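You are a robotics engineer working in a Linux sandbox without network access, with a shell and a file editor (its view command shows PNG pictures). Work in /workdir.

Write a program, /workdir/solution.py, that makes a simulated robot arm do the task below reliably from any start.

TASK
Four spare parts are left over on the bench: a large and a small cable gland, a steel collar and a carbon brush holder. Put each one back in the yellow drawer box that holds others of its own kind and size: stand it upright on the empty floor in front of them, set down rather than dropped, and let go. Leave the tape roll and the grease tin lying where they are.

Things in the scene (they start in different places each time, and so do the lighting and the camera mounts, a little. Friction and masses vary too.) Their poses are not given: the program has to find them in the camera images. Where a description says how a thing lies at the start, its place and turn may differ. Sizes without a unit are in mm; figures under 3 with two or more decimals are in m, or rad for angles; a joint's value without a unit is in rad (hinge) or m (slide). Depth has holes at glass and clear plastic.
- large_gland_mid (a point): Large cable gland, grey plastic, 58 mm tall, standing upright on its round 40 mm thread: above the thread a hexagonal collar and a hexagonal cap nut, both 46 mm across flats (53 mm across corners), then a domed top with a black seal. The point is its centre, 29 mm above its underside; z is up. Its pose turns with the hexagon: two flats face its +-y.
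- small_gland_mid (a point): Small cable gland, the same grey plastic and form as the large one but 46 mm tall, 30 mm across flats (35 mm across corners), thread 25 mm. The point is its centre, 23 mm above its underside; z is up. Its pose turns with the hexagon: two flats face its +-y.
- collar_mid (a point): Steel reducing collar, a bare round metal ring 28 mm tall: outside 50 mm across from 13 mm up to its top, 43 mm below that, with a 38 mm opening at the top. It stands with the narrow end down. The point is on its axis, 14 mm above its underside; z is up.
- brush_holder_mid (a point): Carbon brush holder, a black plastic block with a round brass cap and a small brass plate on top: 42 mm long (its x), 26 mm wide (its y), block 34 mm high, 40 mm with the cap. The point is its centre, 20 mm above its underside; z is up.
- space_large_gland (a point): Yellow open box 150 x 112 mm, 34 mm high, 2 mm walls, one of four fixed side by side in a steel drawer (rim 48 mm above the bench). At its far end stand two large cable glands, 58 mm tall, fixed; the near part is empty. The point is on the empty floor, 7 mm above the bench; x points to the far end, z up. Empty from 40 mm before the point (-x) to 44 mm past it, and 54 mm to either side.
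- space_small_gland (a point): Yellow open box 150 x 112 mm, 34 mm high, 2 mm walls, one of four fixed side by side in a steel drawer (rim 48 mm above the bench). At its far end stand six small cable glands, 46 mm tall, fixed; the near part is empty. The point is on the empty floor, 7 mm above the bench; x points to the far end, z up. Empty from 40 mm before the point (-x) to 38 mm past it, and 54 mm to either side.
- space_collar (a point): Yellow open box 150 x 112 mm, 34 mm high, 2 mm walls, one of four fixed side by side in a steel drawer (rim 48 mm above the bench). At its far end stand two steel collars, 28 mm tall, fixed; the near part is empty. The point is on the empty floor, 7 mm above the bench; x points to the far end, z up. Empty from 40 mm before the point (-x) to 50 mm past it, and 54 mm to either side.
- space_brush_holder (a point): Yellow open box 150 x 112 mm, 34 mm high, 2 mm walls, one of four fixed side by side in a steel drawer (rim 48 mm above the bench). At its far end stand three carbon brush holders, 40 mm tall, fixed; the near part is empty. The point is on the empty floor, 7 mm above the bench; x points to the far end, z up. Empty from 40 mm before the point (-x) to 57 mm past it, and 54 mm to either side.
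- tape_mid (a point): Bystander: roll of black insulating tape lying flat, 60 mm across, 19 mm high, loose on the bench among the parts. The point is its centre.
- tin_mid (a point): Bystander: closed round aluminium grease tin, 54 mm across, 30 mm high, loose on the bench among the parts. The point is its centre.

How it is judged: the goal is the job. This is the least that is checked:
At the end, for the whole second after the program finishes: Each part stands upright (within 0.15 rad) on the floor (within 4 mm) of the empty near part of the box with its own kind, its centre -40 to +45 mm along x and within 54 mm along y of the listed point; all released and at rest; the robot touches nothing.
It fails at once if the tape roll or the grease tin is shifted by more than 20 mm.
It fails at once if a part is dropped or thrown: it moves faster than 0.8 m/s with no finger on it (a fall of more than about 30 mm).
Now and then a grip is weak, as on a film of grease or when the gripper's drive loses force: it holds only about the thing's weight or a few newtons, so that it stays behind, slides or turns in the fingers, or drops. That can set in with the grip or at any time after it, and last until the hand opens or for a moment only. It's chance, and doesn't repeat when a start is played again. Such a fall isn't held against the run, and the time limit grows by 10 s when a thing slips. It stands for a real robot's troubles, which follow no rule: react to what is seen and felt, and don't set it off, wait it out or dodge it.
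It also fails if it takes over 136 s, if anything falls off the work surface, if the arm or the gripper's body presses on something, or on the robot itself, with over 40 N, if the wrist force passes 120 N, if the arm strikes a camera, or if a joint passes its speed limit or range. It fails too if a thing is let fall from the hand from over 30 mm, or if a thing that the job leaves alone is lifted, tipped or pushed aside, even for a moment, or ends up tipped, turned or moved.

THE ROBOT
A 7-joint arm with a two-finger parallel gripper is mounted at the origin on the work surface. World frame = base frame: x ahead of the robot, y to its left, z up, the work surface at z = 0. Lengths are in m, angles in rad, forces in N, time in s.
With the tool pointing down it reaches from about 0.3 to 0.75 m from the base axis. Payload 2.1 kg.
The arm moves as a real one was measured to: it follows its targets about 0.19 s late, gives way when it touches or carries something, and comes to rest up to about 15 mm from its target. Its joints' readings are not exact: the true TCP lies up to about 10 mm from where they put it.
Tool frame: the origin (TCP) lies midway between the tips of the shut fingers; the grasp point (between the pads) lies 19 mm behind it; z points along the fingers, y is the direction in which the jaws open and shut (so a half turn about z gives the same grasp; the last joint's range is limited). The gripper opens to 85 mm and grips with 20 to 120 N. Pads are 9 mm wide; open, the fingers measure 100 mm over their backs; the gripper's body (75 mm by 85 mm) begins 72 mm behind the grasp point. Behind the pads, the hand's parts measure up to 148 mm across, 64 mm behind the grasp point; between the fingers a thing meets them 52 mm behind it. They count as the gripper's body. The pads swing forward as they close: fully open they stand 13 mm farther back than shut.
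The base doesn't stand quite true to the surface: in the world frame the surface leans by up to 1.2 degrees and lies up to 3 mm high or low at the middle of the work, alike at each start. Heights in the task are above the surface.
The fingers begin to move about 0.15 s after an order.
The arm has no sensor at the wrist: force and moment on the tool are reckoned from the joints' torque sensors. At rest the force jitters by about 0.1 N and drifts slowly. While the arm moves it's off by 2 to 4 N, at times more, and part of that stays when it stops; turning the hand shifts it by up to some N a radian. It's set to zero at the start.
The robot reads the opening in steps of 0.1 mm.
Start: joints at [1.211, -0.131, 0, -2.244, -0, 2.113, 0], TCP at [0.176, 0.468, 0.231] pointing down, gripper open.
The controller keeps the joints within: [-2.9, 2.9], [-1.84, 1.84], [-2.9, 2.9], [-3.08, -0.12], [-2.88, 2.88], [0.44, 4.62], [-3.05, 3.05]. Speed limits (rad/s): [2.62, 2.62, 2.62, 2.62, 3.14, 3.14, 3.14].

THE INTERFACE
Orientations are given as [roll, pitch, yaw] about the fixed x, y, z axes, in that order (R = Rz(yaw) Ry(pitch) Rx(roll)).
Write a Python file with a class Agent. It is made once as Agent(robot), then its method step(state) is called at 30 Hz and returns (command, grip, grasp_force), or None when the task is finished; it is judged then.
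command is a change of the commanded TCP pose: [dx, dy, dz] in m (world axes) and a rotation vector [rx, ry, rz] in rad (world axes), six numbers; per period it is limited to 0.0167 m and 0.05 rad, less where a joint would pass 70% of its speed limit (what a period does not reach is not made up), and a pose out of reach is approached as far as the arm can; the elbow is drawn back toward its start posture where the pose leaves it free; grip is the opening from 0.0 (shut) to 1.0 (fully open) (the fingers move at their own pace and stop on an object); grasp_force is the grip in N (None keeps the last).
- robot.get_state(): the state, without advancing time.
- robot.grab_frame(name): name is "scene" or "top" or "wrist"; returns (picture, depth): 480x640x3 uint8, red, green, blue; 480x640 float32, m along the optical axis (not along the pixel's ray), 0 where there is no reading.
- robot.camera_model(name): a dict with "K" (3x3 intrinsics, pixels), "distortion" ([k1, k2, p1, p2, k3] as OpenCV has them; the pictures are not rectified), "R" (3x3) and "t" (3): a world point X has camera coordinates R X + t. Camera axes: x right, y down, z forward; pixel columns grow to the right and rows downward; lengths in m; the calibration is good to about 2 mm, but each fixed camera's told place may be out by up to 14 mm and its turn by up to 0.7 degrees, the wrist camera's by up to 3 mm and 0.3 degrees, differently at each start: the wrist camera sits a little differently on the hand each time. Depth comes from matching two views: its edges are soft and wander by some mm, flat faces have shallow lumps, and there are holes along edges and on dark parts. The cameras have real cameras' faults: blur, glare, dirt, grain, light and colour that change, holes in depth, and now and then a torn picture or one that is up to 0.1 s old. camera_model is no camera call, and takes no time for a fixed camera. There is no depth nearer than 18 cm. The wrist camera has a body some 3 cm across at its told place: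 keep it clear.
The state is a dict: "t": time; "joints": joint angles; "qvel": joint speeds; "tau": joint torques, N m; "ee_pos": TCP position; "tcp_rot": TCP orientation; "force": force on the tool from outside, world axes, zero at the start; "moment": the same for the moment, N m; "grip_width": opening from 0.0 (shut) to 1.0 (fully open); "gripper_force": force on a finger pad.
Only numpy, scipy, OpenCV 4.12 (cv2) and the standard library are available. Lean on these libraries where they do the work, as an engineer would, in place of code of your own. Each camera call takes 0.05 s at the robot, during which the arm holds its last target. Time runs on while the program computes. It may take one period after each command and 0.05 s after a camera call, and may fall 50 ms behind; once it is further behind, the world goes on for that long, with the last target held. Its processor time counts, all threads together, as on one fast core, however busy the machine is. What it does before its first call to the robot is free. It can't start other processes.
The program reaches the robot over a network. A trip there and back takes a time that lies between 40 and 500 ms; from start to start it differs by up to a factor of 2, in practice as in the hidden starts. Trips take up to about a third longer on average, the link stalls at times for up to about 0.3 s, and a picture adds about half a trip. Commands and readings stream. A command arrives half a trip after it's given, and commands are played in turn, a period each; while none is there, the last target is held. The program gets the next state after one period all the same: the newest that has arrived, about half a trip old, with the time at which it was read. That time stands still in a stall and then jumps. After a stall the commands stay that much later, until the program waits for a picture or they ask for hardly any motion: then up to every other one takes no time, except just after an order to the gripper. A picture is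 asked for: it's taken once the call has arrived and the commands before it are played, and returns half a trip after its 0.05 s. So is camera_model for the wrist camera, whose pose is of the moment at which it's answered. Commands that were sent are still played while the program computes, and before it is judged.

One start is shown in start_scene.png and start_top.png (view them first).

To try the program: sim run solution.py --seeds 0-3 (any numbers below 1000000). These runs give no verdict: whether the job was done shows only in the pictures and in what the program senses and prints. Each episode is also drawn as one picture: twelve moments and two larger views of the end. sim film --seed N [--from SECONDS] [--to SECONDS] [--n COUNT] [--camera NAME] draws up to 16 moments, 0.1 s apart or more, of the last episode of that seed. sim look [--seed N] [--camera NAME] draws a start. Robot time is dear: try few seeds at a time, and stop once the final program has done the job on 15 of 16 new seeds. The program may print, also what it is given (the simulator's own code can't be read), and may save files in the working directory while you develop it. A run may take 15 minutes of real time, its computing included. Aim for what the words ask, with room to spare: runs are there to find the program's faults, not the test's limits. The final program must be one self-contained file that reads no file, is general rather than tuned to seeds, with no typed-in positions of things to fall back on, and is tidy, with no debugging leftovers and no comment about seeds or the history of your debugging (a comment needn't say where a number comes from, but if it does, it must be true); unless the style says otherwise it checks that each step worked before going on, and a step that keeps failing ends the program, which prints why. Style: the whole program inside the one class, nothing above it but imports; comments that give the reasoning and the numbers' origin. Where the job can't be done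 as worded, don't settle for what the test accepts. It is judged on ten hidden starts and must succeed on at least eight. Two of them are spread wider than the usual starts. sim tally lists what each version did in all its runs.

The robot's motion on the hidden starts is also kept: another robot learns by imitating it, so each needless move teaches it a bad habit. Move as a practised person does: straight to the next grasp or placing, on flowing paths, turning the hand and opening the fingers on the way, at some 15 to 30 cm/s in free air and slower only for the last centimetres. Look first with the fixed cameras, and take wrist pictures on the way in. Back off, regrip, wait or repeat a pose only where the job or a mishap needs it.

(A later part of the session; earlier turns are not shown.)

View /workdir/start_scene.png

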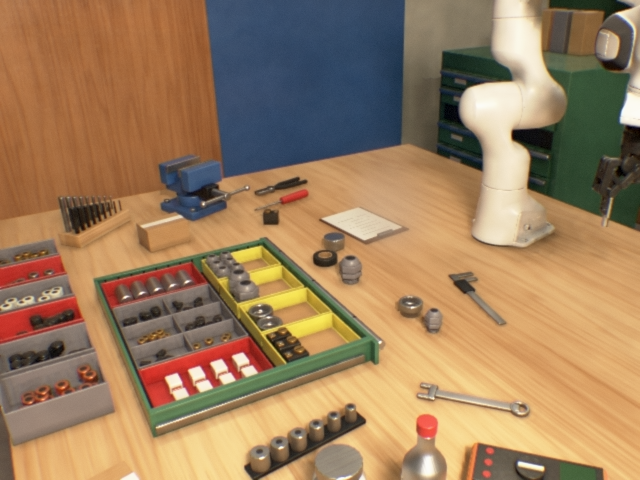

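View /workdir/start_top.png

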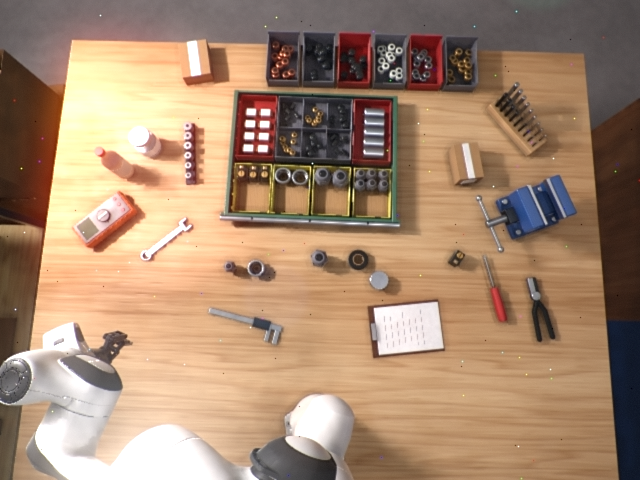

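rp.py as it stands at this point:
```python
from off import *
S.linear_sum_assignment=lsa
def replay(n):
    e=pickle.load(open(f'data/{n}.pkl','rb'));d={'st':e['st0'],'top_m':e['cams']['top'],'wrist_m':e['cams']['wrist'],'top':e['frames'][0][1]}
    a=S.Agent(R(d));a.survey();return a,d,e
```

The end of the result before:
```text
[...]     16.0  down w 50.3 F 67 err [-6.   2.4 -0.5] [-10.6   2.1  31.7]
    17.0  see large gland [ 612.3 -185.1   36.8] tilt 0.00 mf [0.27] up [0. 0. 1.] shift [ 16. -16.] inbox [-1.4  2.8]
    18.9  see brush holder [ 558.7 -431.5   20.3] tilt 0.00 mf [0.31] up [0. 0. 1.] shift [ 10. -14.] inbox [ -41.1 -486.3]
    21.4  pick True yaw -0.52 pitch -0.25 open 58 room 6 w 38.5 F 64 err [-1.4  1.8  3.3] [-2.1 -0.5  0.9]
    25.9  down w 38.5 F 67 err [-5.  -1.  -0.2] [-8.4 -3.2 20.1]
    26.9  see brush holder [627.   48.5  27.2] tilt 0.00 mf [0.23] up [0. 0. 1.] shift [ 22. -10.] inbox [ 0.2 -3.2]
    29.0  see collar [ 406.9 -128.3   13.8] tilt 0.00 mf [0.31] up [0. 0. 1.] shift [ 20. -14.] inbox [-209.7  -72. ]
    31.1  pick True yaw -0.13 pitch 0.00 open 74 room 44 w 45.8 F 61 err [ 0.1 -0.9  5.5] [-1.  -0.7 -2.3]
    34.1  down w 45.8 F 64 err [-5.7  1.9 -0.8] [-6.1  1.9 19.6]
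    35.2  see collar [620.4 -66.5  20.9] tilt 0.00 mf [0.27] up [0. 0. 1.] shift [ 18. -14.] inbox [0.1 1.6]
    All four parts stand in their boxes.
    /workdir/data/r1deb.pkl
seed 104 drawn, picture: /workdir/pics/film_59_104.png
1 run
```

```bash
cd /workdir && cat > t106.py <<'E'
from rp import *
import glob,time,off
ds=list(load())
for f in ['data/r1deb.pkl']+glob.glob('data/r*.pkl'):
    e=pickle.load(open(f,'rb'));ds.append({'st':e['st0'],'top_m':e['cams']['top'],'wrist_m':e['cams']['wrist'],'top':e['frames'][0][1]})
S.linear_sum_assignment=off.spy
for d in ds:
    a=S.Agent(R(d));a.survey();o=[]
    for k in a.PARTS:
        t=time.process_time();g=a.choose_grasp(k,a.parts[k]);t=time.process_time()-t
        o.append((round(g.room*1e3),round(g.offset[2]*1e3),float(g.pose[4]),round(t*1e3)))
    t=time.process_time();a.clearance(k);print('   ',o,round((time.process_time()-t)*1e3))
E
python3 t106.py
```

```text
 n 7 cost [0.07 0.08 0.24 0.2  0.07 0.06] margin [1.45 0.42 0.47 0.42 0.47 0.6 ]
    [(13, 24, 0.0, 64), (39, 17, 0.0, 67), (21, 14, 0.0, 64), (47, 8, 0.0, 106)] 49
 n 9 cost [0.09 0.13 0.24 0.15 0.15 0.08] margin [0.44 0.38 0.28 0.38 0.28 0.56]
    [(21, 24, 0.0, 56), (31, 17, 0.0, 55), (37, 14, 0.0, 52), (55, 8, 0.0, 87)] 42
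 n 10 cost [0.08 0.12 0.26 0.13 0.13 0.08] margin [0.52 0.54 0.3  0.49 0.57 0.39]
    [(55, 24, 0.0, 60), (33, 17, 0.0, 62), (39, 14, 0.0, 64), (28, 8, 0.0, 98)] 47
 n 11 cost [0.1  0.05 0.19 0.14 0.1  0.11] margin [0.65 0.53 0.39 0.29 0.37 0.41]
    [(40, 24, 0.0, 57), (36, 17, 0.0, 61), (46, 14, 0.0, 62), (20, 8, 0.0, 108)] 57
 n 9 cost [0.15 0.1  0.18 0.14 0.1  0.07] margin [0.7  0.44 0.38 0.53 0.38 0.48]
    [(12, 24, 0.0, 60), (9, 17, 0.0, 69), (29, 14, 0.0, 62), (11, 3, 0.0, 110)] 53
 n 9 cost [0.08 0.12 0.15 0.13 0.13 0.08] margin [1.12 0.32 0.4  0.32 0.5  0.49]
    [(19, 24, 0.0, 76), (82, 17, 0.0, 76), (15, 14, 0.0, 76), (59, 8, 0.0, 102)] 54
 n 9 cost [0.08 0.07 0.25 0.15 0.12 0.04] margin [0.46 0.57 0.3  0.5  0.38 0.37]
    [(38, 24, 0.0, 67), (19, 17, 0.0, 66), (58, 14, 0.0, 64), (107, 8, 0.0, 109)] 50
 n 9 cost [0.07 0.17 0.15 0.1  0.08 0.11] margin [1.1  0.57 0.6  0.51 0.5  0.3 ]
    [(15, 24, 0.0, 67), (66, 17, 0.0, 72), (21, 14, 0.0, 63), (60, 8, 0.0, 115)] 53
 n 9 cost [0.06 0.12 0.17 0.11 0.15 0.06] margin [1.23 0.49 0.49 0.49 0.3  0.43]
    [(49, 24, 0.0, 49), (19, 17, 0.0, 48), (25, 14, 0.0, 45), (31, 8, 0.0, 84)] 39
 n 10 cost [0.04 0.09 0.29 0.12 0.13 0.08] margin [1.24 0.51 0.4  0.51 0.54 0.43]
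    [(39, 24, 0.0, 63), (35, 17, 0.0, 62), (21, 14, 0.0, 58), (55, 8, 0.0, 89)] 44
 n 7 cost [0.05 0.09 0.22 0.16 0.13 0.12] margin [1.14 0.51 0.58 0.4  0.58 0.63]
    [(38, 24, 0.0, 57), (33, 17, 0.0, 59), (15, 14, 0.0, 58), (39, 8, 0.0, 94)] 50
 n 9 cost [0.11 0.23 0.18 0.07 0.28 0.06] margin [0.44 0.3  0.64 0.3  0.68 0.7 ]
    [(48, 24, 0.0, 69), (59, 17, 0.0, 64), (26, 14, 0.0, 53), (17, 8, 0.0, 90)] 48
 n 8 cost [0.07 0.08 0.17 0.11 0.12 0.07] margin [1.29 0.49 0.51 0.49 0.46 0.46]
    [(129, 24, 0.0, 72), (42, 17, 0.0, 72), (21, 14, 0.0, 59), (37, 8, 0.0, 108)] 48
 n 9 cost [0.08 0.05 0.15 0.15 0.17 0.07] margin [1.47 0.65 0.46 0.65 0.56 0.68]
    [(40, 24, 0.0, 66), (41, 17, 0.0, 70), (49, 14, 0.0, 71), (41, 8, 0.0, 110)] 47
 n 9 cost [0.07 0.09 0.26 0.18 0.16 0.13] margin [0.48 0.51 0.35 0.48 0.35 0.28]
    [(51, 24, 0.0, 50), (21, 17, 0.0, 50), (69, 14, 0.0, 53), (20, 8, 0.0, 82)] 40
 n 11 cost [0.07 0.11 0.24 0.07 0.13 0.1 ] margin [0.5  0.49 0.33 0.49 0.47 0.41]
    [(39, 24, 0.0, 53), (27, 17, 0.0, 56), (21, 14, 0.0, 57), (28, 8, 0.0, 89)] 43
 n 11 cost [0.07 0.15 0.15 0.15 0.26 0.06] margin [0.41 0.35 0.31 0.35 0.2  0.39]
    [(30, 24, 0.0, 74), (22, 17, 0.0, 72), (8, 14, 0.0, 59), (55, 8, 0.0, 108)] 45
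 n 11 cost [0.07 0.15 0.15 0.15 0.26 0.06] margin [0.41 0.35 0.31 0.35 0.2  0.39]
    [(30, 24, 0.0, 62), (22, 17, 0.0, 62), (8, 14, 0.0, 56), (55, 8, 0.0, 97)] 44
 n 11 cost [0.15 0.17 0.23 0.18 0.08 0.07] margin [0.4  0.37 0.34 0.4  0.65 0.49]
    [(113, 24, 0.0, 61), (46, 17, 0.0, 54), (19, 14, 0.0, 54), (36, 8, 0.0, 99)] 50
 n 11 cost [0.15 0.17 0.23 0.18 0.08 0.07] margin [0.4  0.37 0.34 0.4  0.65 0.49]
    [(113, 24, 0.0, 56), (46, 17, 0.0, 59), (19, 14, 0.0, 56), (36, 8, 0.0, 96)] 46
 n 6 cost [0.08 0.1  0.19 0.13 0.11 0.04] margin [2.18 0.47 0.63 0.47 0.63 0.97]
    [(40, 24, 0.0, 76), (41, 17, 0.0, 71), (51, 14, 0.0, 68), (41, 8, 0.0, 105)] 50
 n 11 cost [0.09 0.11 0.17 0.1  0.46 0.08] margin [0.47 0.55 0.46 0.43 0.43 0.65]
    [(51, 24, 0.0, 54), (59, 17, 0.0, 57), (23, 14, 0.0, 49), (19, 8, 0.0, 89)] 38
 n 11 cost [0.15 0.17 0.23 0.18 0.08 0.07] margin [0.4  0.37 0.34 0.4  0.65 0.49]
    [(113, 24, 0.0, 65), (46, 17, 0.0, 63), (19, 14, 0.0, 61), (36, 8, 0.0, 97)] 40
 n 11 cost [0.07 0.15 0.15 0.15 0.26 0.06] margin [0.41 0.35 0.31 0.35 0.2  0.39]
    [(30, 24, 0.0, 64), (22, 17, 0.0, 63), (8, 14, 0.0, 62), (55, 8, 0.0, 107)] 47
```

```bash
cd /workdir && sim run solution.py --seeds 110-115
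```

```text
seed 110: ran (41.05 s, 1.43 s of it while the program computed)
  peaks (forces smoothed over 0.04 s; joint_speed as a share of its limit): {'wrist_N': 10.97, 'joint_speed': 0.43}
  printed:
    The collar is not in the hand.
    The large gland is weakly gripped.
    All four parts stand in their boxes.
seed 111: ran (36.89 s, 1.41 s of it while the program computed)
  peaks (forces smoothed over 0.04 s; joint_speed as a share of its limit): {'wrist_N': 12.45, 'joint_speed': 0.37}
  printed:
    The collar is weakly gripped.
    All four parts stand in their boxes.
seed 112: ran (37.0 s, 1.21 s of it while the program computed)
  peaks (forces smoothed over 0.04 s; joint_speed as a share of its limit): {'wrist_N': 10.97, 'joint_speed': 0.36}
  printed:
    All four parts stand in their boxes.
seed 113: ran (36.46 s, 1.14 s of it while the program computed)
  peaks (forces smoothed over 0.04 s; joint_speed as a share of its limit): {'wrist_N': 12.43, 'joint_speed': 0.4}
  printed:
    All four parts stand in their boxes.
seed 114: ran (36.12 s, 1.36 s of it while the program computed)
  peaks (forces smoothed over 0.04 s; joint_speed as a share of its limit): {'wrist_N': 11.37, 'joint_speed': 0.4}
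  printed:
    The small gland is weakly gripped.
    All four parts stand in their boxes.
seed 115: ran (35.59 s, 1.23 s of it while the program computed)
  peaks (forces smoothed over 0.04 s; joint_speed as a share of its limit): {'wrist_N': 12.46, 'joint_speed': 0.37}
  printed:
    All four parts stand in their boxes.
seed 110 drawn, picture: /workdir/pics/film_65_110.png
seed 111 drawn, picture: /workdir/pics/film_65_111.png
seed 112 drawn, picture: /workdir/pics/film_65_112.png
seed 113 drawn, picture: /workdir/pics/film_65_113.png
seed 114 drawn, picture: /workdir/pics/film_65_114.png
seed 115 drawn, picture: /workdir/pics/film_65_115.png
6 run
```

```bash
cd /workdir && sim film --seed 110 --from 3 --to 13 --n 16 --camera scene; sim tally | tail -4
```

View /workdir/pics/film_65_110.png

```text
picture: /workdir/pics/part_3_110.png
version 14, solution.py: 10 runs, on seeds 100-109; peak wrist force 14 N, highest fall 0 mm, largest shift of a thing to be left alone 0 mm
version 15, dev.py: 1 runs, on seeds 104; peak wrist force 11 N, highest fall 0 mm, largest shift of a thing to be left alone 0 mm
version 16, dev.py: 1 runs, on seeds 104; peak wrist force 11 N, highest fall 0 mm, largest shift of a thing to be left alone 0 mm
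version 17, solution.py as it stands: 6 runs, on seeds 110-115; peak wrist force 12 N, highest fall 19 mm, largest shift of a thing to be left alone 0 mm
```

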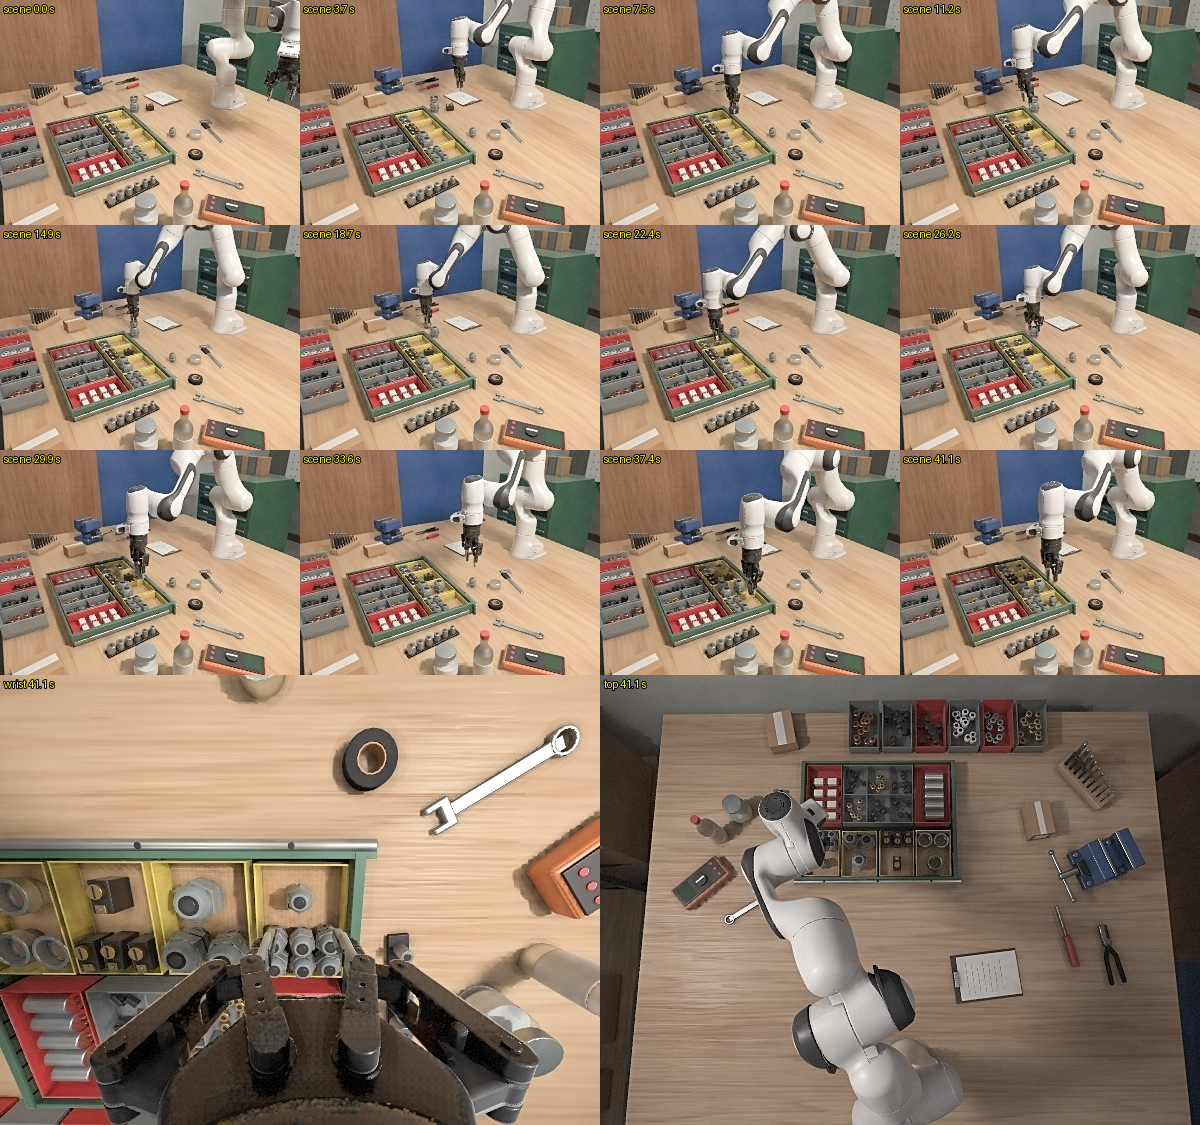

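```bash
cd /workdir && sim run solution.py --seeds 116-120
```

```text
seed 116: ran (34.78 s, 1.27 s of it while the program computed)
  peaks (forces smoothed over 0.04 s; joint_speed as a share of its limit): {'wrist_N': 11.19, 'joint_speed': 0.41}
  printed:
    All four parts stand in their boxes.
seed 117: ran (39.33 s, 1.24 s of it while the program computed)
  peaks (forces smoothed over 0.04 s; joint_speed as a share of its limit): {'wrist_N': 11.35, 'joint_speed': 0.39}
  printed:
    The brush holder is weakly gripped.
    All four parts stand in their boxes.
seed 118: ran (35.97 s, 1.23 s of it while the program computed)
  peaks (forces smoothed over 0.04 s; joint_speed as a share of its limit): {'wrist_N': 10.55, 'joint_speed': 0.4}
  printed:
    All four parts stand in their boxes.
seed 119: ran (36.18 s, 1.27 s of it while the program computed)
  peaks (forces smoothed over 0.04 s; joint_speed as a share of its limit): {'wrist_N': 11.96, 'joint_speed': 0.37}
  printed:
    All four parts stand in their boxes.
seed 120: ran (36.82 s, 1.26 s of it while the program computed)
  peaks (forces smoothed over 0.04 s; joint_speed as a share of its limit): {'wrist_N': 12.72, 'joint_speed': 0.41}
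  printed:
    All four parts stand in their boxes.
seed 116 drawn, picture: /workdir/pics/film_70_116.png
seed 117 drawn, picture: /workdir/pics/film_70_117.png
seed 118 drawn, picture: /workdir/pics/film_70_118.png
seed 119 drawn, picture: /workdir/pics/film_70_119.png
seed 120 drawn, picture: /workdir/pics/film_70_120.png
5 run
```

```bash
cd /workdir && sim run solution.py --seeds 121-125; sim tally | tail -2
```

```text
seed 121: ran (34.38 s, 1.12 s of it while the program computed)
  peaks (forces smoothed over 0.04 s; joint_speed as a share of its limit): {'wrist_N': 10.12, 'joint_speed': 0.41}
  printed:
    All four parts stand in their boxes.
seed 122: ran (37.11 s, 1.32 s of it while the program computed)
  peaks (forces smoothed over 0.04 s; joint_speed as a share of its limit): {'wrist_N': 11.41, 'joint_speed': 0.41}
  printed:
    All four parts stand in their boxes.
seed 123: ran (35.71 s, 1.24 s of it while the program computed)
  peaks (forces smoothed over 0.04 s; joint_speed as a share of its limit): {'wrist_N': 16.07, 'joint_speed': 0.45}
  printed:
    All four parts stand in their boxes.
seed 124: ran (37.62 s, 1.22 s of it while the program computed)
  peaks (forces smoothed over 0.04 s; joint_speed as a share of its limit): {'wrist_N': 12.7, 'joint_speed': 0.31}
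  printed:
    All four parts stand in their boxes.
seed 125: ran (34.03 s, 1.22 s of it while the program computed)
  peaks (forces smoothed over 0.04 s; joint_speed as a share of its limit): {'wrist_N': 15.21, 'joint_speed': 0.37}
  printed:
    All four parts stand in their boxes.
seed 121 drawn, picture: /workdir/pics/film_75_121.png
seed 122 drawn, picture: /workdir/pics/film_75_122.png
seed 123 drawn, picture: /workdir/pics/film_75_123.png
seed 124 drawn, picture: /workdir/pics/film_75_124.png
seed 125 drawn, picture: /workdir/pics/film_75_125.png
5 run
version 16, dev.py: 1 runs, on seeds 104; peak wrist force 11 N, highest fall 0 mm, largest shift of a thing to be left alone 0 mm
version 17, solution.py as it stands: 16 runs, on seeds 110-125; peak wrist force 16 N, highest fall 19 mm, largest shift of a thing to be left alone 0 mm
```

```bash
cd /workdir && python3 - <<'E'
import cv2,glob,numpy as np
for n,seeds in (('a',range(110,118)),('b',range(118,126))):
    ims=[]
    for s in seeds:
        im=cv2.imread(glob.glob(f'pics/film_*_{s}.png')[0])
        w=im[790:1010,:600];t=cv2.resize(im[795:905,780:1010],(460,220),interpolation=cv2.INTER_CUBIC)
        o=np.hstack([w,t]).copy();cv2.putText(o,str(s),(5,20),0,.7,(0,0,255),2);ims.append(o)
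    cv2.imwrite(f'pics/end_{n}.png',np.vstack(ims))
E
grep -n -i "seed\|debug\|open(" solution.py; python3 -m pyflakes solution.py 2>/dev/null; wc -l solution.py
```

View /workdir/pics/end_a.png

View /workdir/pics/end_b.png

```text
1012 solution.py
```

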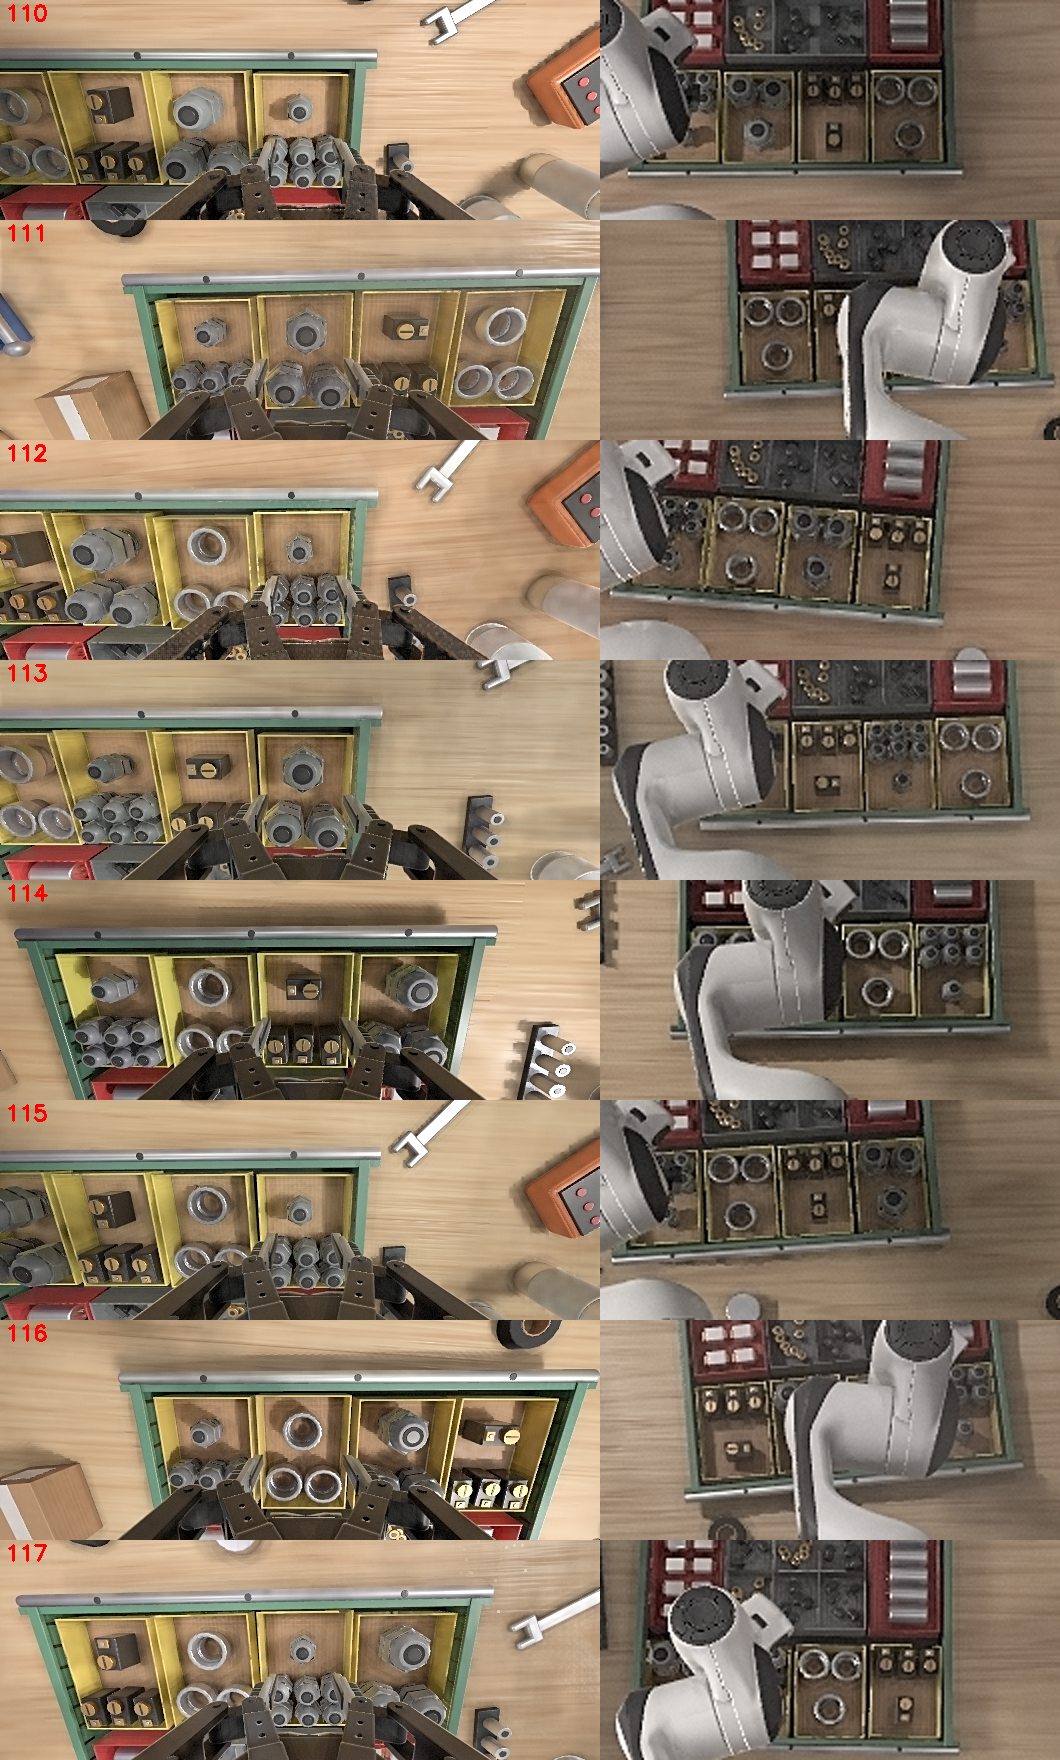

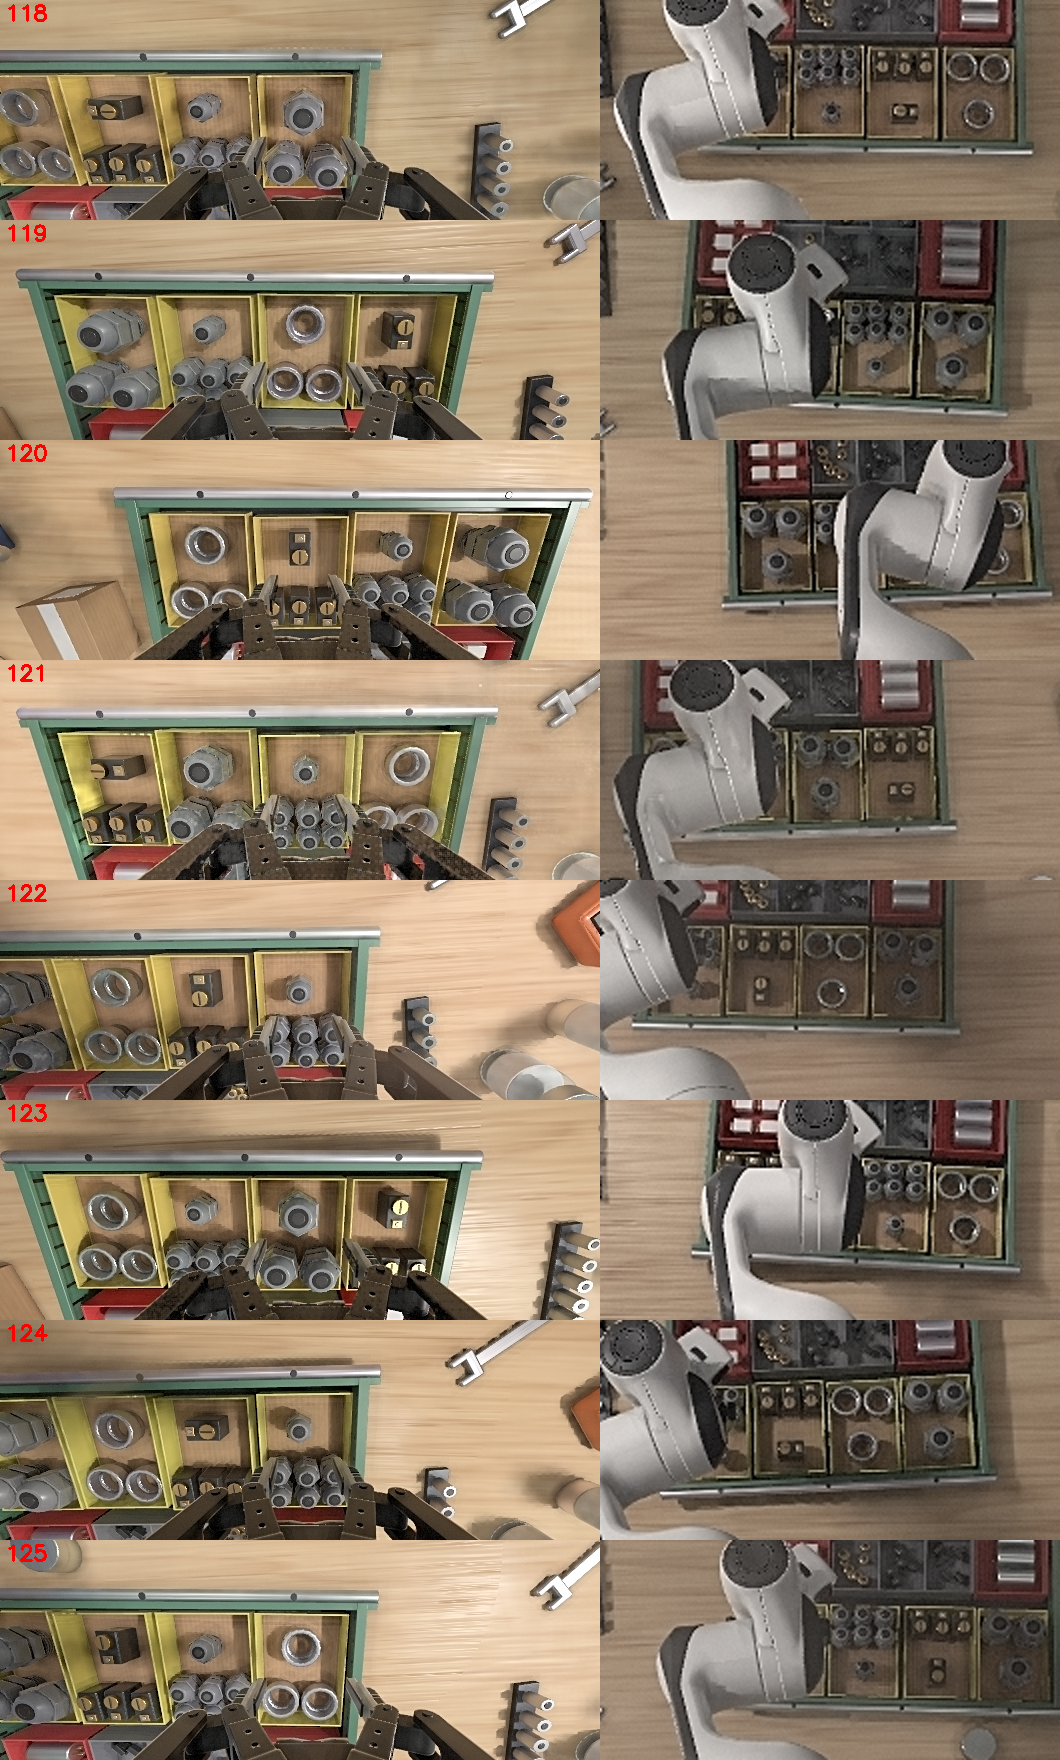

